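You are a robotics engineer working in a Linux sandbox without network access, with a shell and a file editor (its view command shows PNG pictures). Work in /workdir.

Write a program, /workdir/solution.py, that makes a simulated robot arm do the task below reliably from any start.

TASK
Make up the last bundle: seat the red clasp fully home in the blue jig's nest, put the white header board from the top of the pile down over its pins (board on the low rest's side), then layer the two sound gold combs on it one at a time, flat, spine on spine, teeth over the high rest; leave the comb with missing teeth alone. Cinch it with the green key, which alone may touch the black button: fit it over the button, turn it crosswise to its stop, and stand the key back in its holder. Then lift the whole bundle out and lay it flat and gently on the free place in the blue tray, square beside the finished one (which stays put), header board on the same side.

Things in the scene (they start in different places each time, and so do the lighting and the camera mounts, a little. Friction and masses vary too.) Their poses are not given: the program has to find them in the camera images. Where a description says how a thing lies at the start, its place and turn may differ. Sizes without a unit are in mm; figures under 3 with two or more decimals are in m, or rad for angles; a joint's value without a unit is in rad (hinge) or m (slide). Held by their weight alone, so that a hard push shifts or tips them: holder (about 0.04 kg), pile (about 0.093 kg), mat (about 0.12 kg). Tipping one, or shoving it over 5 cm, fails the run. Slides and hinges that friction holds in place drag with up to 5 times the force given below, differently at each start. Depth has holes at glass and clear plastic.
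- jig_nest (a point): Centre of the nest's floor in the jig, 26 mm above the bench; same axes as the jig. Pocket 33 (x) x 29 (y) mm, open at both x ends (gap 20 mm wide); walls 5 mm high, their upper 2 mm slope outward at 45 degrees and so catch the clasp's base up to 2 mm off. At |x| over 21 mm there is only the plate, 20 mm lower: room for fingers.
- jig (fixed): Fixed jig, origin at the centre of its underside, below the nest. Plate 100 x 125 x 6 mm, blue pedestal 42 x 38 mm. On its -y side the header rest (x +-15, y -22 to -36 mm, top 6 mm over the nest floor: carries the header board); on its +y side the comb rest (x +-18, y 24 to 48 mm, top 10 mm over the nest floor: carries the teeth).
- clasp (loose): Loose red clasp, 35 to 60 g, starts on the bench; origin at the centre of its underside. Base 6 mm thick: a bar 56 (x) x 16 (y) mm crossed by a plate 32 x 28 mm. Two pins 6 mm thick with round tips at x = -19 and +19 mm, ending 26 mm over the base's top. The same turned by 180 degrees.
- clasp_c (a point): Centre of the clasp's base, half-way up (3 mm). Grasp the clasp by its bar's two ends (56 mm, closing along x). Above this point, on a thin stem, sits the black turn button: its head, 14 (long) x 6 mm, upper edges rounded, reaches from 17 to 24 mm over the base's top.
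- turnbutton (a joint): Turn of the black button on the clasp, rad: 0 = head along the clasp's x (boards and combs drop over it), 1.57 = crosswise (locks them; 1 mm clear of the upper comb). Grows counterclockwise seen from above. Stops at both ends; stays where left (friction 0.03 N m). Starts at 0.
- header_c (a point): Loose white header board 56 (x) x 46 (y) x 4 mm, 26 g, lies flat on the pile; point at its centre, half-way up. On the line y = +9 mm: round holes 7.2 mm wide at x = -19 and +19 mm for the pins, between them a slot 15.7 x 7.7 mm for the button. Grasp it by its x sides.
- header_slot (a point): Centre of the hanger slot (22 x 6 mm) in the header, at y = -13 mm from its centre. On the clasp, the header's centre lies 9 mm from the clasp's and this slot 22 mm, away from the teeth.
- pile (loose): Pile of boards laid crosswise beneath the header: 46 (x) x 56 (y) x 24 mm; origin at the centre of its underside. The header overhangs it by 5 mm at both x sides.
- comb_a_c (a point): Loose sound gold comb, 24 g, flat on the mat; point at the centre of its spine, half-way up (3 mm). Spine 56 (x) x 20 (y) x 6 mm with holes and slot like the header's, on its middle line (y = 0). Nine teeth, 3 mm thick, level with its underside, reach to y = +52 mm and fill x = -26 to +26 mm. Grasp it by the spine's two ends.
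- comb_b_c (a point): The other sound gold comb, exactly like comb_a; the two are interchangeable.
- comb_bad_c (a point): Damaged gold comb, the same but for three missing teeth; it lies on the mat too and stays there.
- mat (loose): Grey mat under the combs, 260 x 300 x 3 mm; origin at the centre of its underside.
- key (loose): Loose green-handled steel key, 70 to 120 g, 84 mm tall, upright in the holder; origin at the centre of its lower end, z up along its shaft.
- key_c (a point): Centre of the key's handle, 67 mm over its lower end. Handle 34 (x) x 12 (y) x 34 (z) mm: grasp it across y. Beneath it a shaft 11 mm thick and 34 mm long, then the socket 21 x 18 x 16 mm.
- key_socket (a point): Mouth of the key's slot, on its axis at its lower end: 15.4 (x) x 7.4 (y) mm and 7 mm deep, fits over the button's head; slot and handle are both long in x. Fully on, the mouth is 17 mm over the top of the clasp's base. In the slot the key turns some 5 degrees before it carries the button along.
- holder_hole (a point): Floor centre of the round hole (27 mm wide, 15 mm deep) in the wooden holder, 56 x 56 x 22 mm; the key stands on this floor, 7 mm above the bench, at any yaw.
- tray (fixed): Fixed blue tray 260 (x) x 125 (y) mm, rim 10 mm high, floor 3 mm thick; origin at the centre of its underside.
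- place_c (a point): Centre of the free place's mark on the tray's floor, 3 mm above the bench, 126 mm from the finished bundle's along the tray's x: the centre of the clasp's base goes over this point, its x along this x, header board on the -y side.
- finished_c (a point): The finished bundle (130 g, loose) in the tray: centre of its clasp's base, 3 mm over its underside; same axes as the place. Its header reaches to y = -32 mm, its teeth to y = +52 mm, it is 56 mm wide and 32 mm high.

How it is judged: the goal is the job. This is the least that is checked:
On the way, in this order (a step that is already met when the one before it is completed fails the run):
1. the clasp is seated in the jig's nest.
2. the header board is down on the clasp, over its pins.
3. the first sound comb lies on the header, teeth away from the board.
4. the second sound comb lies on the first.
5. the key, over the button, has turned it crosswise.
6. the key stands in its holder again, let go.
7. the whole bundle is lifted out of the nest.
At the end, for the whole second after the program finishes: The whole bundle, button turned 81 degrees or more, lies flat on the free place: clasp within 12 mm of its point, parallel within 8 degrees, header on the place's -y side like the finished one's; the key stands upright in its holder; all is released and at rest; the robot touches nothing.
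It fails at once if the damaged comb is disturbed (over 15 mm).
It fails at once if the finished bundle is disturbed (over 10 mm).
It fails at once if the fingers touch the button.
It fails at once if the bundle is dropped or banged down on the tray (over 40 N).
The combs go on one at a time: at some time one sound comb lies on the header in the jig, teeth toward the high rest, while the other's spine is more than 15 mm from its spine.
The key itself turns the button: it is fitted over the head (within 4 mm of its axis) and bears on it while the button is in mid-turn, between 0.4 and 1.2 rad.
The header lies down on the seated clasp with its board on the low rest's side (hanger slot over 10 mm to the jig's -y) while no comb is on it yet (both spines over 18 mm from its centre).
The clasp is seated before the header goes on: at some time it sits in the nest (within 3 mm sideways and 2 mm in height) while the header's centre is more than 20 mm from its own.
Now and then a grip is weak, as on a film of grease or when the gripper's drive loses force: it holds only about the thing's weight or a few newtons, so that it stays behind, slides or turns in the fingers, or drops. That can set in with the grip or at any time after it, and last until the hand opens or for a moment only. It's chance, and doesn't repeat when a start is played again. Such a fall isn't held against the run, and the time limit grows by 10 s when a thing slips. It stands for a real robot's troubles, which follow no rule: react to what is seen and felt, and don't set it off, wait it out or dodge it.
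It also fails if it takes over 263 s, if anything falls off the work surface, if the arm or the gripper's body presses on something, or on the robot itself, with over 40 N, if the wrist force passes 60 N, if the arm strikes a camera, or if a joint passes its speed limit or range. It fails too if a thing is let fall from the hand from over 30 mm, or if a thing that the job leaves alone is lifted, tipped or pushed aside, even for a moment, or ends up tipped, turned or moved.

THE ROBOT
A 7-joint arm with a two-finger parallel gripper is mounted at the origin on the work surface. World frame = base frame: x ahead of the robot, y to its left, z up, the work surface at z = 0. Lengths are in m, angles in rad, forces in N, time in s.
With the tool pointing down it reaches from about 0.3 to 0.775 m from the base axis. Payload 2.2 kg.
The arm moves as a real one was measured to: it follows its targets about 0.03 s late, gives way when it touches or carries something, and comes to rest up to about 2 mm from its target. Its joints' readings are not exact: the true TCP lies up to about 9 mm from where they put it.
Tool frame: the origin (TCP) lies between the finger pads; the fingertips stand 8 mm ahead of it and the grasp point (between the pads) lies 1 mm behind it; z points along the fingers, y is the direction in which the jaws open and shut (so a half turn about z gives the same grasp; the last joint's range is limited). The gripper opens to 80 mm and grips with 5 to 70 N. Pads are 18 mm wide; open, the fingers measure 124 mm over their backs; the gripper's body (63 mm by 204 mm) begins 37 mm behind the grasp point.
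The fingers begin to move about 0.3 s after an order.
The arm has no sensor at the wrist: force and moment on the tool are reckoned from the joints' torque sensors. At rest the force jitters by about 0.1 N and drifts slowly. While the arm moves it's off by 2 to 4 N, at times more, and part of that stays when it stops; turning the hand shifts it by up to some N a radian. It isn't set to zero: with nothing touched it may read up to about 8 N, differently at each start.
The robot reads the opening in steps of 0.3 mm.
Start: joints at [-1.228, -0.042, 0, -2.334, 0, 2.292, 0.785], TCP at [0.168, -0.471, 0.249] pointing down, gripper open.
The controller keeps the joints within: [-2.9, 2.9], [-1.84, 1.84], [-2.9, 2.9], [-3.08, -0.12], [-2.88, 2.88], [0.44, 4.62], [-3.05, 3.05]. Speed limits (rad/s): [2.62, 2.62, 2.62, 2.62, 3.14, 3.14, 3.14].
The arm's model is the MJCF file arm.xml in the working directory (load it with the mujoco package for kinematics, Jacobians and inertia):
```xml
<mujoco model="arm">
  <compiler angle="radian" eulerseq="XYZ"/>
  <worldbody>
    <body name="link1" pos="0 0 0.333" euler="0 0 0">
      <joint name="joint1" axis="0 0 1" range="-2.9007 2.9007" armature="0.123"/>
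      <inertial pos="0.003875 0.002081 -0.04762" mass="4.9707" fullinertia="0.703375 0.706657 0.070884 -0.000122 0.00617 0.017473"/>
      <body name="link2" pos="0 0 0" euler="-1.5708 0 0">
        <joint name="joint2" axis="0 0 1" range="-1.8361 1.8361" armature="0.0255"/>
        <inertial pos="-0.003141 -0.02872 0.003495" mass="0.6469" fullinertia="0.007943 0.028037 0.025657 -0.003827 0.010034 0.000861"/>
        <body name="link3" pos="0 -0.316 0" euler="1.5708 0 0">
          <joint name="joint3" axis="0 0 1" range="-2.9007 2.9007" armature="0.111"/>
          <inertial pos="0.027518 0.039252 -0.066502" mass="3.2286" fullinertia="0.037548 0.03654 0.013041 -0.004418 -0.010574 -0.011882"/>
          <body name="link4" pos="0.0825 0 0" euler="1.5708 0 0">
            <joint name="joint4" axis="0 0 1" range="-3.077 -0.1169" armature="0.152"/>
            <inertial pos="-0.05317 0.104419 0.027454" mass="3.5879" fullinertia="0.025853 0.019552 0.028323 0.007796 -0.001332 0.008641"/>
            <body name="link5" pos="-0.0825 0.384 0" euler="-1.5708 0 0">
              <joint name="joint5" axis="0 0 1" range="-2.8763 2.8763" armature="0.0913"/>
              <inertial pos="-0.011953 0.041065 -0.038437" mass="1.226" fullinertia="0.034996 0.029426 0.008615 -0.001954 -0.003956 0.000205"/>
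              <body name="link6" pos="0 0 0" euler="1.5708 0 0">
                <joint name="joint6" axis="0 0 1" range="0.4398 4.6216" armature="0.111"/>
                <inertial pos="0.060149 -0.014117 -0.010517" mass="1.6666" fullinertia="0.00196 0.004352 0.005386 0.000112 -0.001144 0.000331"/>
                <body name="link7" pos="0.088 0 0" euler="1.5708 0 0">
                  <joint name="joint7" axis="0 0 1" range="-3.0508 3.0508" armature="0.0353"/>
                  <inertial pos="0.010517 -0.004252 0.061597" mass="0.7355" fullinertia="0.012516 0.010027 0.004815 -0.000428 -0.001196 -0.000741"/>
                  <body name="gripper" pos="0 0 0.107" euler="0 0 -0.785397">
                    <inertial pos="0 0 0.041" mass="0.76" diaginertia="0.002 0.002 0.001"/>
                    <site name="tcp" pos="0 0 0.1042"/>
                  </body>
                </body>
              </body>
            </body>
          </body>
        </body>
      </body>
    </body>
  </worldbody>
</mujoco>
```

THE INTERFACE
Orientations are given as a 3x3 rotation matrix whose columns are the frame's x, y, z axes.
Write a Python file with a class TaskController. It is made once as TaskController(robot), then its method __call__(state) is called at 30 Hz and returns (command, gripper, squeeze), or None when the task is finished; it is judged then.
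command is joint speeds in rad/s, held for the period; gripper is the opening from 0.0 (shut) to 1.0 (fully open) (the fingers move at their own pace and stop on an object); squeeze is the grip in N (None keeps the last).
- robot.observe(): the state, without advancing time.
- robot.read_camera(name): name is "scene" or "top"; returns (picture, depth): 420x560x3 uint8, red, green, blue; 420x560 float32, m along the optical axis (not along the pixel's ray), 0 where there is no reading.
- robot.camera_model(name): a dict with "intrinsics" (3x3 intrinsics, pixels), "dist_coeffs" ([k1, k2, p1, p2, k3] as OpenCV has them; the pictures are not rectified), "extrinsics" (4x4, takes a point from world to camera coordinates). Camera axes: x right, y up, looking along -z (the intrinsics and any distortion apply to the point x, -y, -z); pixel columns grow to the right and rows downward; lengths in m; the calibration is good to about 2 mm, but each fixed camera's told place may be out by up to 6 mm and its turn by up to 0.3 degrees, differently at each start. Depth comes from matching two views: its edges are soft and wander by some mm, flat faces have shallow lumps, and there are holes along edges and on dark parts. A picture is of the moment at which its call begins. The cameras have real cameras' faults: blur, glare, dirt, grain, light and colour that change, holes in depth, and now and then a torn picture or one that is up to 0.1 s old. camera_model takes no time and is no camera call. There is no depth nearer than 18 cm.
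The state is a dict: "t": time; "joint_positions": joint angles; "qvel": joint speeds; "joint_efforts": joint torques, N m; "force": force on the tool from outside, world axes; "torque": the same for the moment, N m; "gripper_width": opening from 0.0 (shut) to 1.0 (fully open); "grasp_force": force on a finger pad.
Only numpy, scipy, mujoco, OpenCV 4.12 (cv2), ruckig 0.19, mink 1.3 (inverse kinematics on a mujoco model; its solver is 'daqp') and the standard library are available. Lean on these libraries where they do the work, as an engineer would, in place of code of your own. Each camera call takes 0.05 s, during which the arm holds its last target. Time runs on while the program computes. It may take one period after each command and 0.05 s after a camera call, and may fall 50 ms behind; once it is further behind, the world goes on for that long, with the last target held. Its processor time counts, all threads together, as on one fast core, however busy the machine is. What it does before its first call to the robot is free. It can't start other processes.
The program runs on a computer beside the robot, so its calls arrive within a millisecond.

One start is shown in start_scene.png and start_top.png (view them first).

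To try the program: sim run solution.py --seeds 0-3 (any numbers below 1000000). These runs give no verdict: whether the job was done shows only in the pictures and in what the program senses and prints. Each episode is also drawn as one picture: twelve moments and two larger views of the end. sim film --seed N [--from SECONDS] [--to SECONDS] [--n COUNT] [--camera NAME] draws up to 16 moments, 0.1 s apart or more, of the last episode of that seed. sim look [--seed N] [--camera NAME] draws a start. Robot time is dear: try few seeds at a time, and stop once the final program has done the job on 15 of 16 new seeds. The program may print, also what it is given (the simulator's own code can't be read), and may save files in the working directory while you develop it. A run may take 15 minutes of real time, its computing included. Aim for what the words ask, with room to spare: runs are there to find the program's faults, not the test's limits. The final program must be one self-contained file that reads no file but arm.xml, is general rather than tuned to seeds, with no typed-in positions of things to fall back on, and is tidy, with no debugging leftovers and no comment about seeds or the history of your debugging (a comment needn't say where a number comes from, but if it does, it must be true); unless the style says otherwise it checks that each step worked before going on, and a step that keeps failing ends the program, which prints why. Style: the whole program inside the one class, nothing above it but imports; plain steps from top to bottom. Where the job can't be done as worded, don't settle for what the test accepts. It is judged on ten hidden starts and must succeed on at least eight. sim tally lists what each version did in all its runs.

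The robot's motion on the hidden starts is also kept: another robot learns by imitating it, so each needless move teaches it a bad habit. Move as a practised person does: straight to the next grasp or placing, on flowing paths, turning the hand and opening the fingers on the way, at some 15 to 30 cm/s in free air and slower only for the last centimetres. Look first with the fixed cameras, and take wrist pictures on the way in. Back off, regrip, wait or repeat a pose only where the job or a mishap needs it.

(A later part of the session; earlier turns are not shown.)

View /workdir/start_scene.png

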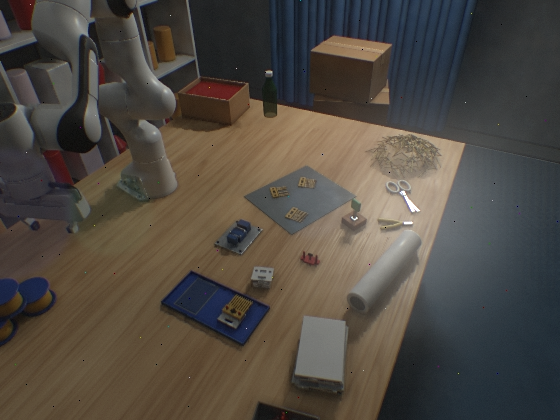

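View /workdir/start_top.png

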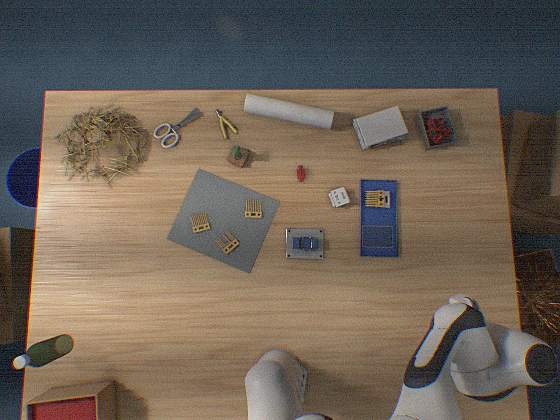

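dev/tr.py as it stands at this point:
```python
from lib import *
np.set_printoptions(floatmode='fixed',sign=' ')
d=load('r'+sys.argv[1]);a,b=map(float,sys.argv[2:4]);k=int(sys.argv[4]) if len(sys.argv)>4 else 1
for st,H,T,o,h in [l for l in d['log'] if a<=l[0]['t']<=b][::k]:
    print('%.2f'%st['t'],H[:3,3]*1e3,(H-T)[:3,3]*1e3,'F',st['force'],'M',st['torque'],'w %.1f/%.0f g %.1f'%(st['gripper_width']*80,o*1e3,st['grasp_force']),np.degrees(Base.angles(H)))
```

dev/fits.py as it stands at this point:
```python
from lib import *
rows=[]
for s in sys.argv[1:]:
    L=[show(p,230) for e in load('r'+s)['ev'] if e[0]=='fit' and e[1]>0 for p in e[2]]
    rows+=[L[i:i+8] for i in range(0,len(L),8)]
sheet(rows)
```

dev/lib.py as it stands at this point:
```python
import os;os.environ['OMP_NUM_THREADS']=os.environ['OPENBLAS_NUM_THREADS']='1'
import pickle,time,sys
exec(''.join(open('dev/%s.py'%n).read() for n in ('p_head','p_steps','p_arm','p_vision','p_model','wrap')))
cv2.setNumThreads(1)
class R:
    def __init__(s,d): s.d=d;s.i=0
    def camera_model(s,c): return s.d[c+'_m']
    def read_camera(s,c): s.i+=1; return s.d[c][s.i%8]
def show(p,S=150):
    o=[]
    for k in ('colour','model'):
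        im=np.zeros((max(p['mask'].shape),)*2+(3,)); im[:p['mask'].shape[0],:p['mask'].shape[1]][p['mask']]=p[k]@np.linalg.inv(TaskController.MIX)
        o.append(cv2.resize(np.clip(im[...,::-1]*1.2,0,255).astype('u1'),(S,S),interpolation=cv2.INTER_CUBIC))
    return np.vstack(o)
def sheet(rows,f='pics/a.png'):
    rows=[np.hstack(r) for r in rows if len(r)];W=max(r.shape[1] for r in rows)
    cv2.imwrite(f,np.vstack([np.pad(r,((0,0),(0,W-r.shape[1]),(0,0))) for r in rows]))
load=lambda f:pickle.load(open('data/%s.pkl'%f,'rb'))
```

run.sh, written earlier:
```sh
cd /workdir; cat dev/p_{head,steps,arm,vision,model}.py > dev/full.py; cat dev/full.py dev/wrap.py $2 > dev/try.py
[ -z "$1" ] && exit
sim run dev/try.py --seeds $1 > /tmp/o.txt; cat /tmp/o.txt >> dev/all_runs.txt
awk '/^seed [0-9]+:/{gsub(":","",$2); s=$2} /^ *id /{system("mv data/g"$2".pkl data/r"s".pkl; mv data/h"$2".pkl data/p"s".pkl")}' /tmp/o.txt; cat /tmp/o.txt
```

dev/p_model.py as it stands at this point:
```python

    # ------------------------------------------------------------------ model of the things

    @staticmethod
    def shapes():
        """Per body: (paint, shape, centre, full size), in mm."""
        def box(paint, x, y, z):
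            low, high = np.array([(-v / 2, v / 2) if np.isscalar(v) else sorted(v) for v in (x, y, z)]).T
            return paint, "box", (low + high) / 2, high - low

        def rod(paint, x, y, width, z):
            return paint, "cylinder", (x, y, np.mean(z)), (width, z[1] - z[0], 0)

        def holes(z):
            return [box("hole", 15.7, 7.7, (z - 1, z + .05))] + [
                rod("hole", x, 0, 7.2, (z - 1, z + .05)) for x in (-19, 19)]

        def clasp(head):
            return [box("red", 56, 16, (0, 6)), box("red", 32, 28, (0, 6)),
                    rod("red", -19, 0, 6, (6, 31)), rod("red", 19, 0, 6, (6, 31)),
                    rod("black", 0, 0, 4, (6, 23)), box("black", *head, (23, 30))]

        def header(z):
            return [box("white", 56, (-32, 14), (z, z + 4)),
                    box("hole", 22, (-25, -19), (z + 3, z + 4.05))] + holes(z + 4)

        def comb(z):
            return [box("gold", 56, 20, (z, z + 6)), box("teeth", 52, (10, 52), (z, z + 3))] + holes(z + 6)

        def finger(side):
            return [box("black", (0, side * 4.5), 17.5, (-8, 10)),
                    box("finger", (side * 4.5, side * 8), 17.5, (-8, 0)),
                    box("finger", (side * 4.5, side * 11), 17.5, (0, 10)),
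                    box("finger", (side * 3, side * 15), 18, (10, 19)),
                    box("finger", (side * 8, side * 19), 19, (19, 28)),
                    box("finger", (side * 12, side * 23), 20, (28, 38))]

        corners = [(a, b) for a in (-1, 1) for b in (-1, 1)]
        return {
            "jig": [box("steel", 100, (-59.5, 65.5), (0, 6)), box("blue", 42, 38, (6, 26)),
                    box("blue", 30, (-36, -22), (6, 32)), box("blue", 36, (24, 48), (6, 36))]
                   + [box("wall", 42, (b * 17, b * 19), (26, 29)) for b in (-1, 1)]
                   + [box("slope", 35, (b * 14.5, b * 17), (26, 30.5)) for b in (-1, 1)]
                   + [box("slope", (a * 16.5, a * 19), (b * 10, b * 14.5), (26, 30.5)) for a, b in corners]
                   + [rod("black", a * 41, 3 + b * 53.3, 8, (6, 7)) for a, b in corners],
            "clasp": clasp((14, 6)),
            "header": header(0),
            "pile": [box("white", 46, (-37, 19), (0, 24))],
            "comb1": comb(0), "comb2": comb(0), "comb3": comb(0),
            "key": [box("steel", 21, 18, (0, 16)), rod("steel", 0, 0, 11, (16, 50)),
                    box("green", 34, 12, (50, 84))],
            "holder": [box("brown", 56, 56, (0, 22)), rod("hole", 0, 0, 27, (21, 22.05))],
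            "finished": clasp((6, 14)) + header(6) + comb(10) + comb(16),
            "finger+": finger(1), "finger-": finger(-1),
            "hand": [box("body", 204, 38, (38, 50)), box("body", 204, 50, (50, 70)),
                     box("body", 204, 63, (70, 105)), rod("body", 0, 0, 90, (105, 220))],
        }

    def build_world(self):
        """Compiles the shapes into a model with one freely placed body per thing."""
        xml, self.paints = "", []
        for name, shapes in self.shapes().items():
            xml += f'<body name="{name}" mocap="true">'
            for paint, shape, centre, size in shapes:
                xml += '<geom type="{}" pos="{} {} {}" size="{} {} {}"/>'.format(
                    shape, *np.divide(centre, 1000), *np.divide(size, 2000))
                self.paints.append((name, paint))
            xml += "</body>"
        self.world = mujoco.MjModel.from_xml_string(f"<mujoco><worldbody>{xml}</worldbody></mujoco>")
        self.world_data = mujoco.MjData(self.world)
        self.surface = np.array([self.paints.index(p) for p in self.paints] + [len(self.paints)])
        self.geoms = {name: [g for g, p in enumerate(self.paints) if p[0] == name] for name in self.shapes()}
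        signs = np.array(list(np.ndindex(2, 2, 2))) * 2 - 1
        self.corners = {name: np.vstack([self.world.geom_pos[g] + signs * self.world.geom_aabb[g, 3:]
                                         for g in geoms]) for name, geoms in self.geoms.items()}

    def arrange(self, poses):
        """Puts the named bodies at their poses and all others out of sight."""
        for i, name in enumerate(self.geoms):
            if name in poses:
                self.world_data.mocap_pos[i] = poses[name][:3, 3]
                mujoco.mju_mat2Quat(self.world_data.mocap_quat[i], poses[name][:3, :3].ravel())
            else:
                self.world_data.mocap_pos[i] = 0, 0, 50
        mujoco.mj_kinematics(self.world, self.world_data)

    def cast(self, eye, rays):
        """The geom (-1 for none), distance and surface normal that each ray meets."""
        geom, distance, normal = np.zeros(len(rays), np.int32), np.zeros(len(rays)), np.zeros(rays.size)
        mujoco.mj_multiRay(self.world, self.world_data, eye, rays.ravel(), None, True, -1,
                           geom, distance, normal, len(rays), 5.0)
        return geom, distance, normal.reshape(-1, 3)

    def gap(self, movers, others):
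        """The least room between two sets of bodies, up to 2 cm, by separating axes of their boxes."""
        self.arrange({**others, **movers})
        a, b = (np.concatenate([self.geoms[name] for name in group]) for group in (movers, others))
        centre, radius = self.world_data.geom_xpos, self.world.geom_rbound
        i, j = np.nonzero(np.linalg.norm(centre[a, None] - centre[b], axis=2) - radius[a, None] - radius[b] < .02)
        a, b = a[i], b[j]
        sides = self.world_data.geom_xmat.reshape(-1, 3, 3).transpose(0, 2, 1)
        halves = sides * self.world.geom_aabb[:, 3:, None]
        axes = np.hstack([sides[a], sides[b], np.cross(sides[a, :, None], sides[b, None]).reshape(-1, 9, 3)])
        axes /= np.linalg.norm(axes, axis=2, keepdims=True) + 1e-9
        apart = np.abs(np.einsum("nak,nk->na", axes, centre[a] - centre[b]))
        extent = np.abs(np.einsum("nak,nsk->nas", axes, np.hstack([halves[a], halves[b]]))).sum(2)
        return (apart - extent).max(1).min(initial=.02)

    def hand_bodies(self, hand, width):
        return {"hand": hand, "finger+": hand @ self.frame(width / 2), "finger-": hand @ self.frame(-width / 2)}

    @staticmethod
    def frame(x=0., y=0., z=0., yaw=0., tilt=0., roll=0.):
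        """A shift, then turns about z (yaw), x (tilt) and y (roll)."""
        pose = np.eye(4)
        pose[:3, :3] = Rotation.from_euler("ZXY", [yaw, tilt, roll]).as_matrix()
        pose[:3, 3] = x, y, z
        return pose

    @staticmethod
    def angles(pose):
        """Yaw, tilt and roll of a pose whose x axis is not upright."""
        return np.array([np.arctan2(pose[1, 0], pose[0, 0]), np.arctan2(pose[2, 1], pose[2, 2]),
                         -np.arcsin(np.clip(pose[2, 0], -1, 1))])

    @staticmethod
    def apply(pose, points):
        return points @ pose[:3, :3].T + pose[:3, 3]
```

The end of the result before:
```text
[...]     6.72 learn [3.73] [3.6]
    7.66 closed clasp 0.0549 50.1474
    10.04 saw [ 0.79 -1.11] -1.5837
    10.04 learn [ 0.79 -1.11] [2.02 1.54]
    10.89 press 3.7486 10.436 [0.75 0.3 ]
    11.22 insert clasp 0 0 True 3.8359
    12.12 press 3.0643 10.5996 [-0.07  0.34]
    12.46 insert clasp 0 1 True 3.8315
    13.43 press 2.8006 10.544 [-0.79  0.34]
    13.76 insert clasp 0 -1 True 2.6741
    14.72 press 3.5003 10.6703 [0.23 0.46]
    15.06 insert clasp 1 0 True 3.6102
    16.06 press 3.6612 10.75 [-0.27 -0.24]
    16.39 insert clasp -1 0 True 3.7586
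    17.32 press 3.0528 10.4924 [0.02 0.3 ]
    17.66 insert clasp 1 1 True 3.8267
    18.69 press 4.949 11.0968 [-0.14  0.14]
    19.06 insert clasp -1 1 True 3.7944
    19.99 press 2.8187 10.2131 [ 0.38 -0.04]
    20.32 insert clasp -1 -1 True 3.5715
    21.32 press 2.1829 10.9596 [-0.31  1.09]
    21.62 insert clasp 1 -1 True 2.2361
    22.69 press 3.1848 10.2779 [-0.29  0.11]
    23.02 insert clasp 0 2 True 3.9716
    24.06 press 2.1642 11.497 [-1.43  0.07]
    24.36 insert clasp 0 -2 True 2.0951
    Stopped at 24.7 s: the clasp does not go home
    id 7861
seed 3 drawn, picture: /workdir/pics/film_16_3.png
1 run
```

```bash
cd /workdir; python dev/tr.py 3 6.1 8.2 2;python dev/tr.py 3 9.9 11.3 2; python dev/tr.py 3 23.5 24.4 2; python dev/fits.py 3; python -c "
import cv2;cv2.imwrite('pics/a.png',cv2.resize(cv2.imread('pics/a.png'),None,fx=2.3,fy=2.3))"
```

View /workdir/pics/a.png

```text
6.12 [ 651.71 -225.51    9.43] [ 0.08  0.28  1.09] F [ 0.18  2.24  1.78] M [ 0.12 -0.04  0.10] w 80.1/80 g 0.0 [-94.20   0.01   0.05]
6.19 [ 651.72 -225.49    8.07] [ 0.09  0.30  1.07] F [ 1.71  1.58  2.94] M [ 0.07 -0.14  0.08] w 80.1/80 g 0.0 [-94.20   0.01   0.05]
6.26 [ 651.72 -225.52    6.77] [ 0.08  0.28  1.11] F [ 1.22  0.15  3.27] M [-0.02 -0.15  0.01] w 80.1/80 g 0.0 [-94.20   0.02   0.05]
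6.33 [ 651.72 -225.50    5.47] [ 0.09  0.29  1.14] F [ 1.46  0.72  2.74] M [ 0.01 -0.16  0.07] w 80.1/80 g 0.0 [-94.20   0.01   0.05]
6.39 [ 651.79 -225.52    4.27] [ 0.15  0.27  1.27] F [-6.26  3.86 21.28] M [ 0.95  1.44  0.11] w 80.1/80 g 11.5 [-94.20   0.02   0.05]
6.46 [ 652.02 -225.62    4.23] [ 0.38  0.17  1.88] F [-1.98  1.67 13.10] M [ 0.59  0.48  0.14] w 80.1/80 g 5.8 [-94.20   0.04   0.04]
6.53 [ 652.14 -225.67    4.48] [ 0.40  0.08  1.65] F [ 0.55  0.87  3.38] M [ 0.02 -0.12  0.04] w 80.1/80 g 0.0 [-94.20   0.06   0.03]
6.59 [ 652.03 -225.65    4.35] [ 0.11  0.01  0.62] F [ 0.89  1.10  4.65] M [ 0.04 -0.16  0.08] w 80.1/80 g 0.4 [-94.23   0.03   0.04]
6.66 [ 652.02 -225.64    4.34] [ 0.00 -0.02  0.13] F [ 0.64  1.31  5.57] M [ 0.05 -0.19  0.08] w 80.1/80 g 1.0 [-94.24   0.03   0.04]
6.72 [ 653.66 -228.60    8.01] [-0.00 -0.02  0.07] F [ 0.78  1.46  6.10] M [ 0.11 -0.18  0.08] w 80.1/80 g 1.2 [-94.24   0.03   0.04]
6.79 [ 653.67 -228.64    8.02] [ 0.28 -0.44 -0.06] F [ 0.29  1.69  6.06] M [ 0.13 -0.09  0.08] w 80.1/80 g 1.1 [-94.25   0.03   0.04]
6.86 [ 653.61 -228.52    8.07] [ 0.95 -1.32 -0.40] F [ 0.31  0.54  4.22] M [-0.11 -0.16  0.05] w 80.1/80 g 0.6 [-94.29   0.05   0.01]
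6.92 [ 653.34 -228.09    8.11] [ 1.42 -1.90 -0.74] F [ 0.42  0.12  3.19] M [-0.12 -0.15  0.03] w 80.1/80 g 0.7 [-94.32   0.10  -0.04]
6.99 [ 652.62 -227.15    8.11] [ 0.98 -1.34 -0.88] F [ 1.42 -1.90  3.02] M [-0.19 -0.24 -0.07] w 80.1/80 g 0.6 [-94.29   0.07  -0.03]
7.06 [ 651.86 -226.29    8.12] [ 0.23 -0.49 -0.88] F [ 1.50 -2.13  2.28] M [-0.17 -0.17 -0.09] w 80.1/48 g 0.4 [-94.25  -0.01  -0.01]
7.12 [ 651.70 -226.00    8.14] [ 0.07 -0.21 -0.86] F [ 0.75 -2.96  1.57] M [-0.25 -0.08 -0.10] w 80.1/48 g 0.3 [-94.23  -0.03  -0.01]
7.19 [ 651.71 -226.03    8.17] [ 0.08 -0.23 -0.83] F [ 0.84 -2.50  1.62] M [-0.21 -0.07 -0.09] w 80.1/48 g 0.2 [-94.23  -0.02  -0.01]
7.26 [ 651.68 -225.98    8.19] [ 0.04 -0.19 -0.81] F [ 1.28 -2.70  1.23] M [-0.21 -0.09 -0.09] w 80.1/48 g 0.0 [-94.23  -0.03  -0.01]
7.33 [ 651.60 -225.86    8.26] [-0.04 -0.07 -0.74] F [ 0.75 -2.32  0.69] M [-0.16 -0.04 -0.10] w 80.1/48 g 0.0 [-94.22  -0.03  -0.00]
7.39 [ 651.57 -225.75    8.48] [-0.06  0.05 -0.52] F [ 0.06 -2.01  0.66] M [-0.14  0.02 -0.08] w 78.8/48 g 0.0 [-94.21  -0.03  -0.00]
7.46 [ 651.62 -225.77    8.79] [-0.02  0.03 -0.21] F [-0.41 -1.70 -0.21] M [-0.12  0.07 -0.07] w 74.0/48 g 0.0 [-94.21  -0.02  -0.01]
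7.53 [ 651.66 -225.77    8.99] [ 0.03  0.03 -0.01] F [ 0.30 -1.93 -0.50] M [-0.13  0.04 -0.06] w 67.6/48 g 0.0 [-94.21  -0.00  -0.01]
7.59 [ 651.61 -225.77    8.97] [-0.02  0.03 -0.03] F [ 0.62 -2.10 -0.12] M [-0.12  0.00 -0.07] w 61.2/48 g 0.1 [-94.21  -0.01  -0.01]
7.66 [ 651.55 -225.73    8.92] [-0.08  0.07 -0.11] F [ 0.92 -1.74  0.39] M [-0.13 -0.00 -0.04] w 54.9/48 g 50.1 [-94.21  -0.02  -0.01]
7.72 [ 651.52 -225.70    9.02] [-0.12  0.10 -0.63] F [ 1.00 -1.94 -0.64] M [-0.13 -0.06 -0.07] w 54.9/48 g 50.0 [-94.21  -0.02  -0.01]
7.79 [ 651.31 -225.62   10.08] [-0.32  0.17 -1.93] F [ 0.42  0.09 -2.08] M [ 0.02  0.03  0.01] w 54.9/48 g 50.0 [-94.20  -0.01  -0.02]
7.86 [ 651.43 -225.73   13.20] [-0.21  0.06 -3.96] F [ 0.76 -0.37 -2.86] M [-0.01  0.06 -0.02] w 54.9/48 g 50.0 [-94.20   0.02  -0.05]
7.92 [ 651.85 -225.99   18.94] [ 0.21 -0.20 -5.95] F [ 1.09  0.33 -1.35] M [ 0.03 -0.02  0.04] w 54.9/48 g 50.0 [-94.22   0.05  -0.08]
7.99 [ 652.23 -226.24   26.79] [ 0.67 -0.62 -7.28] F [-2.31  1.36 -2.63] M [ 0.11  0.24  0.03] w 54.9/48 g 50.0 [-94.24   0.07  -0.09]
8.06 [ 652.33 -226.09   35.76] [ 1.32 -1.67 -7.78] F [-0.30 -1.51 -1.83] M [-0.11  0.10 -0.05] w 54.9/48 g 50.0 [-94.11   0.08  -0.09]
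8.12 [ 651.85 -224.58   44.85] [ 2.32 -3.43 -7.29] F [-0.48 -1.14 -2.09] M [-0.10  0.14 -0.02] w 54.9/48 g 50.0 [-93.60   0.08  -0.10]
8.19 [ 650.54 -220.62   53.00] [ 3.88 -5.85 -5.72] F [ 0.87 -4.12 -1.65] M [-0.29  0.06 -0.12] w 54.9/48 g 50.0 [-92.43   0.07  -0.10]
10.12 [ 501.62  108.67   52.36] [-0.06 -0.09  0.94] F [ 0.43 -1.06  1.63] M [-0.06  0.03 -0.03] w 54.9/48 g 50.0 [ 3.15  0.02 -0.02]
10.19 [ 501.42  108.74   51.75] [-0.08 -0.18  1.55] F [ 0.44 -1.39  1.67] M [-0.10  0.02 -0.03] w 54.9/48 g 50.0 [ 3.15  0.02  0.01]
10.26 [ 501.14  108.95   49.68] [-0.02 -0.26  1.79] F [ 0.23 -3.87  0.68] M [-0.28  0.04 -0.02] w 54.9/48 g 50.0 [ 3.16  0.00  0.03]
10.32 [ 500.98  109.37   46.90] [ 0.18 -0.16  1.49] F [-0.67 -0.57  0.23] M [-0.05  0.08  0.01] w 54.9/48 g 50.0 [ 3.17 -0.02  0.02]
10.39 [ 500.90  109.86   44.72] [ 0.37  0.10  1.15] F [-0.06 -0.77 -1.35] M [-0.13  0.08 -0.01] w 54.9/48 g 50.0 [ 3.17 -0.02  0.00]
10.46 [ 500.80  109.98   43.66] [ 0.37  0.14  1.41] F [-2.84 -0.86  1.01] M [-0.05  0.23  0.09] w 54.9/48 g 50.0 [ 3.17 -0.04 -0.02]
10.53 [ 500.66  110.02   42.86] [ 0.22  0.19  1.94] F [-0.84 -0.20  1.47] M [-0.02  0.11  0.05] w 54.9/48 g 50.0 [ 3.16 -0.04 -0.01]
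10.59 [ 500.41  110.02   41.44] [-0.03  0.19  1.86] F [-0.36  0.32  0.92] M [-0.00  0.09  0.02] w 54.9/48 g 50.0 [ 3.17 -0.04  0.01]
10.66 [ 500.29  110.02   39.66] [-0.15  0.19  1.41] F [ 1.38 -0.94  0.32] M [-0.10 -0.04 -0.06] w 54.9/48 g 50.0 [ 3.17 -0.02  0.01]
10.72 [ 500.54  110.05   38.90] [ 0.11  0.21  1.98] F [-0.51 -2.07  4.11] M [-0.27  0.29 -0.04] w 54.9/48 g 50.0 [ 3.17 -0.02 -0.05]
10.79 [ 500.88  110.06   38.93] [ 0.44  0.22  3.35] F [-0.70 -1.63  6.17] M [-0.22  0.31 -0.03] w 54.9/48 g 50.0 [ 3.16 -0.05 -0.09]
10.86 [ 501.08  110.10   38.74] [ 0.64  0.27  4.49] F [-1.46 -1.56 10.32] M [-0.22  0.48 -0.03] w 54.9/48 g 50.0 [ 3.16 -0.07 -0.11]
10.93 [ 501.30  110.14   38.73] [ 0.83  0.29  4.29] F [-1.58 -1.07  8.78] M [-0.13  0.38 -0.02] w 54.9/48 g 50.0 [ 3.17 -0.08 -0.15]
10.99 [ 501.30  110.14   38.74] [ 0.64  0.21  3.15] F [-0.95 -1.01  8.91] M [-0.15  0.25  0.01] w 54.9/48 g 50.0 [ 3.17 -0.08 -0.15]
11.06 [ 501.28  110.13   38.72] [ 0.32  0.08  1.40] F [-0.97 -0.95  9.27] M [-0.14  0.22  0.00] w 54.9/48 g 50.0 [ 3.18 -0.08 -0.15]
11.12 [ 501.27  110.12   38.72] [ 0.11 -0.01  0.25] F [-0.28 -0.53  9.15] M [-0.09  0.17 -0.03] w 54.9/48 g 50.0 [ 3.18 -0.06 -0.14]
11.19 [ 501.31  110.10   38.74] [ 0.12 -0.04  0.08] F [-0.84 -0.08  9.34] M [-0.02  0.24 -0.00] w 54.9/48 g 50.0 [ 3.16 -0.02 -0.13]
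11.26 [ 501.33  110.12   38.76] [ 0.15 -0.02 -0.09] F [-1.34 -0.89  8.78] M [-0.07  0.34 -0.03] w 54.9/48 g 50.0 [ 3.16 -0.02 -0.13]
23.52 [ 500.42  109.40   41.57] [ 0.14 -1.96 -1.07] F [-0.28 -0.32 -2.08] M [-0.16  0.08  0.03] w 54.9/48 g 50.0 [ 3.17  0.04  0.11]
23.59 [ 500.58  111.23   42.96] [ 0.31 -1.61  0.05] F [ 0.56 -2.07 -1.37] M [-0.23  0.02 -0.03] w 54.9/48 g 50.0 [ 3.16  0.03  0.06]
23.66 [ 500.30  112.44   43.04] [ 0.03 -0.39  1.46] F [ 1.78 -0.47  0.97] M [-0.06 -0.04 -0.09] w 54.9/48 g 50.0 [ 3.15  0.03  0.07]
23.73 [ 499.82  112.52   41.10] [-0.46 -0.32  0.85] F [ 0.45 -0.51  1.06] M [-0.05  0.03  0.00] w 54.9/48 g 50.0 [ 3.15  0.07  0.10]
23.79 [ 499.52  112.77   39.14] [-0.75 -0.06  0.22] F [-1.25 -1.50  0.94] M [-0.08  0.12  0.04] w 54.9/48 g 50.0 [ 3.18  0.12  0.07]
23.86 [ 499.37  112.91   37.97] [-0.90  0.08  0.39] F [-4.29 -1.25  5.80] M [-0.09  0.74  0.03] w 54.9/48 g 50.0 [ 3.18  0.11  0.06]
23.93 [ 499.24  112.92   37.76] [-1.03  0.09  1.51] F [-4.46 -1.22  6.78] M [-0.08  0.79  0.01] w 54.9/48 g 50.0 [ 3.18  0.08  0.07]
23.99 [ 499.12  112.91   37.53] [-1.15  0.08  2.62] F [-4.74 -1.56  9.29] M [-0.07  0.89  0.02] w 54.9/48 g 50.0 [ 3.18  0.05  0.09]
24.06 [ 498.84  112.91   37.08] [-1.42  0.07  2.81] F [-5.48 -2.33 12.58] M [-0.17  1.19 -0.05] w 54.9/48 g 50.0 [ 3.18  0.02  0.13]
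24.12 [ 498.76  112.92   37.08] [-1.24  0.08  2.29] F [-3.47 -1.30  9.07] M [-0.12  0.83 -0.06] w 54.9/48 g 50.0 [ 3.18  0.01  0.14]
24.19 [ 498.74  112.93   37.06] [-0.66  0.05  1.09] F [-4.14 -1.67  8.90] M [-0.17  0.92 -0.05] w 54.9/48 g 50.0 [ 3.18  0.01  0.14]
24.26 [ 498.72  112.92   37.04] [-0.20  0.02  0.13] F [-4.37 -1.45  9.38] M [-0.09  0.93 -0.04] w 54.9/48 g 50.0 [ 3.19 -0.00  0.14]
24.32 [ 498.72  112.89   37.02] [-0.12 -0.02 -0.06] F [-4.71 -0.72  9.81] M [-0.03  0.96 -0.02] w 54.9/48 g 50.0 [ 3.20 -0.02  0.14]
24.39 [ 498.73  112.92   37.00] [-0.11  0.01 -0.24] F [-4.82 -0.64 10.15] M [-0.07  1.07 -0.04] w 54.9/48 g 50.0 [ 3.20 -0.02  0.10]
```

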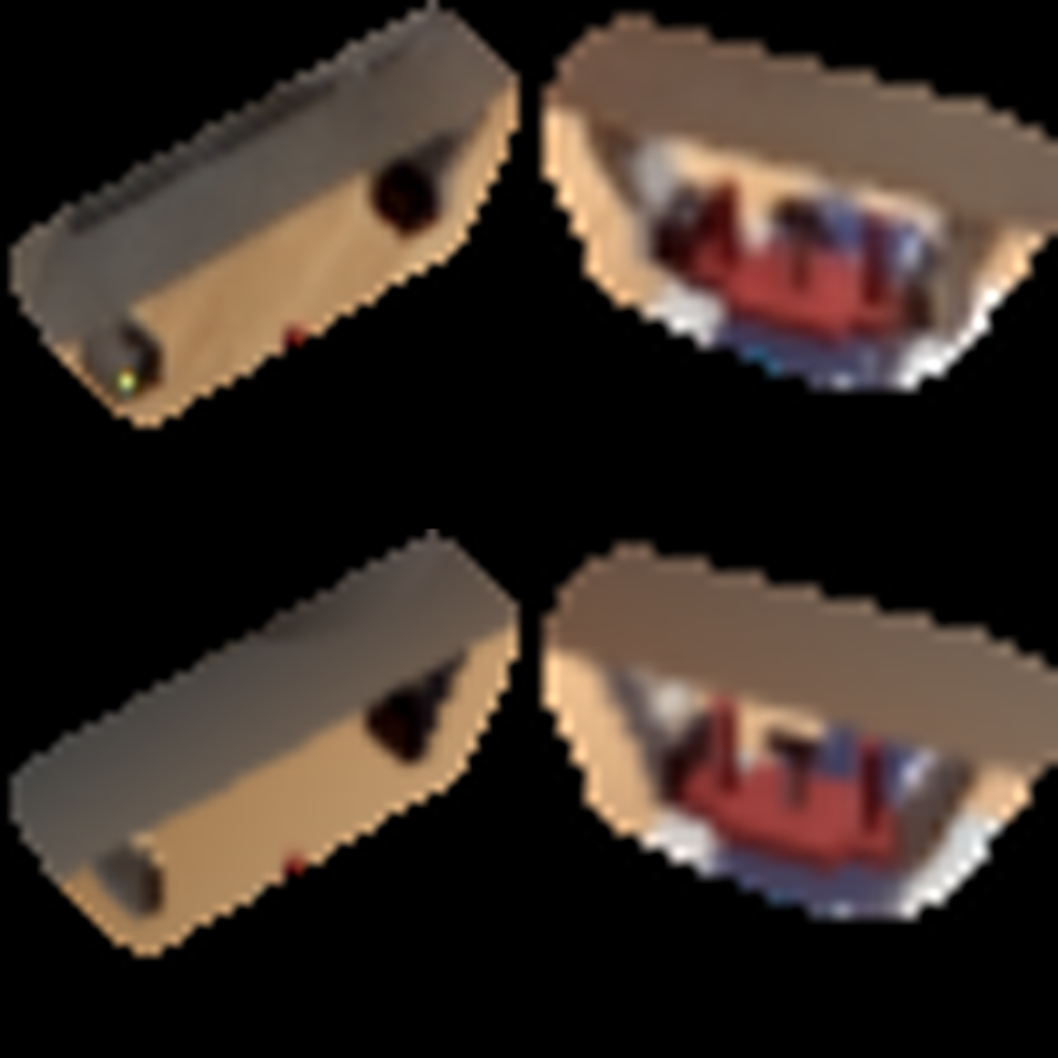

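```bash
cd /workdir; cp data/r3.pkl data/cal3.pkl; cat > dev/x_cal.py <<'E'
    def tour(s):
        for y in (-.5,-.15,.2,.6,1.,1.4):
            T=s.frame(.60,-.13,.11,y)
            yield from (s.travel(T) if y==-.5 else s.glide(T))
            for i in range(10): yield s.drive(T)
            for i in range(5): yield s.drive(T,False)
            s.snap('cal',Base.photograph(s,'scene',4)[0])
    def make_bundle(s):
        s.q = np.array(s.state["joint_positions"]); s.last_q=s.q.copy(); s.survey(); s.nest = s.pose["jig"] @ s.frame(z=.026)
        yield from s.tour()
        yield from s.pick(['clasp'],s.nest)
        yield from s.tour()
E
bash dev/run.sh 10 dev/x_cal.py; cp data/r10.pkl data/cal10.pkl
python - <<'E'
s=open('dev/p_model.py').read()
s=s.replace("def box(paint, x, y, z):","def box(paint, x, y, z, roll=0):").replace("high - low\n","high - low, roll\n").replace("z[1] - z[0], 0)\n","z[1] - z[0], 0), 0\n")
s=s.replace("centre, size in shapes","centre, size, roll in shapes").replace('''size="{} {} {}"/>''','''size="{} {} {}" euler="0 {} 0"/>''').replace("*np.divide(size, 2000))","*np.divide(size, 2000), roll)").replace("full size), in mm.","full size, roll), in mm and degrees.")
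a=s.index('            return [box("black", (0, side');b=s.index("        corners = [(a")
s=s[:a]+'''            return [box("black", (side * P[0], side * P[1]), P[2], (P[3], P[4])),
                    box("tip", (side * P[1], side * P[5]), P[6], (P[7], 9)),
                    box("finger", (side * P[8], side * P[9]), P[10], (P[11], 45), side * P[12])]

'''+s[b:]
s=s.replace('box("body", 204, 38, (38, 50)), box("body", 204, 50, (50, 70))','box("body", 204, P[13], (P[14], 50)), box("body", 204, 46, (50, 70))')
open('dev/p_model.py','w').write(s)
E
cat > dev/cal.py <<'E'
from lib import *
import lib
from scipy.optimize import least_squares
P0=np.array([0,4.5,17.5,-8,10,9,17.5,-8,10,20,19,2,25,36,38.]);lib.P=P0
d=load('cal10');c=TaskController(None);c.cameras=d['cams'];V=[e[2] for e in d['ev'] if e[0]=='cal'];c.error=V[-1]['error']
def scene(v,z):
    c.state=v['state'];H=c.frame(*z[:2]*1e-3)@c.hand()
    return {**c.hand_bodies(H,v['width']),**{n:H@c.frame(y=z[2]*1e-3)@p for n,p in v['held'].items()}}
for v in V:
    s=scene(v,np.zeros(3));v['p']=c.patch('scene',v['pic'].astype('f4'),np.vstack([c.apply(s[n],c.corners[n]) for n in s if n!='hand']))
def f(z):
    lib.P=P0+z[3:];c.build_world();o=[]
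    for v in V:
        c.arrange(scene(v,z));p=v['p'];A=c.layers(p)[0];p['model']=A@np.linalg.solve(A.T@A+1e-3*np.eye(A.shape[1]),A.T@p['colour']);o.append((p['model']-p['colour']).ravel()/8)
    return np.concatenate(o+[z[3:]*.5])
z=np.zeros(18)
for it in range(14):
    r=f(z);J=np.array([(f(z+e)-f(z-e))/1.6 for e in np.eye(18)*.8]).T;w=1/(1+r*r/2);z-=1.3*np.linalg.solve(J.T*w@J,J.T@(w*r));print(round(np.log1p(r*r/2).sum()),z[:3],P0+z[3:])
f(z);L=[show(v['p'],320) for v in V];sheet([L[:6],L[6:]])
E
python dev/cal.py
```

View /workdir/pics/a.png

```text
seed 10: ran (26.84 s, 0.99 s of it while the program computed)
  peaks (forces smoothed over 0.04 s; joint_speed as a share of its limit): {'wrist_N': 5.4, 'joint_speed': 0.72}
  printed:
    0.00 agree [-0.44+0.24j -0.24-0.14j  0.66-0.51j -0.12+0.76j -0.21+0.22j  0.32+0.02j  0.35-1.01j]
    0.00 teeth {'comb1': 0.94, 'comb2': 0.14, 'comb3': 0.78}
    11.88 grip clasp 0.0 0.016 [-2.4  -1.14 -0.43]
    13.33 saw [ 8.87 -0.89] 0.0
    13.33 learn [ 8.87 -0.89] [6.1  4.55]
    15.04 press 1.5073 4.8438 [ 0.2  -0.06]
    15.31 learn [3.46] [3.48]
    16.24 closed clasp 0.0549 48.2227
    The bundle lies in the tray after 25.3 s.
    id 316348
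seed 10 drawn, picture: /workdir/pics/film_17_10.png
1 run
Traceback (most recent call last):
  File "/workdir/dev/cal.py", line 5, in <module>
    d=load('cal10');c=TaskController(None);c.cameras=d['cams'];V=[e[2] for e in d['ev'] if e[0]=='cal'];c.error=V[-1]['error']
                      ~~~~~~~~~~~~~~^^^^^^
  File "<string>", line 890, in __init__
  File "<string>", line 50, in __init__
  File "<string>", line 513, in template
KeyError: 'tip'
```

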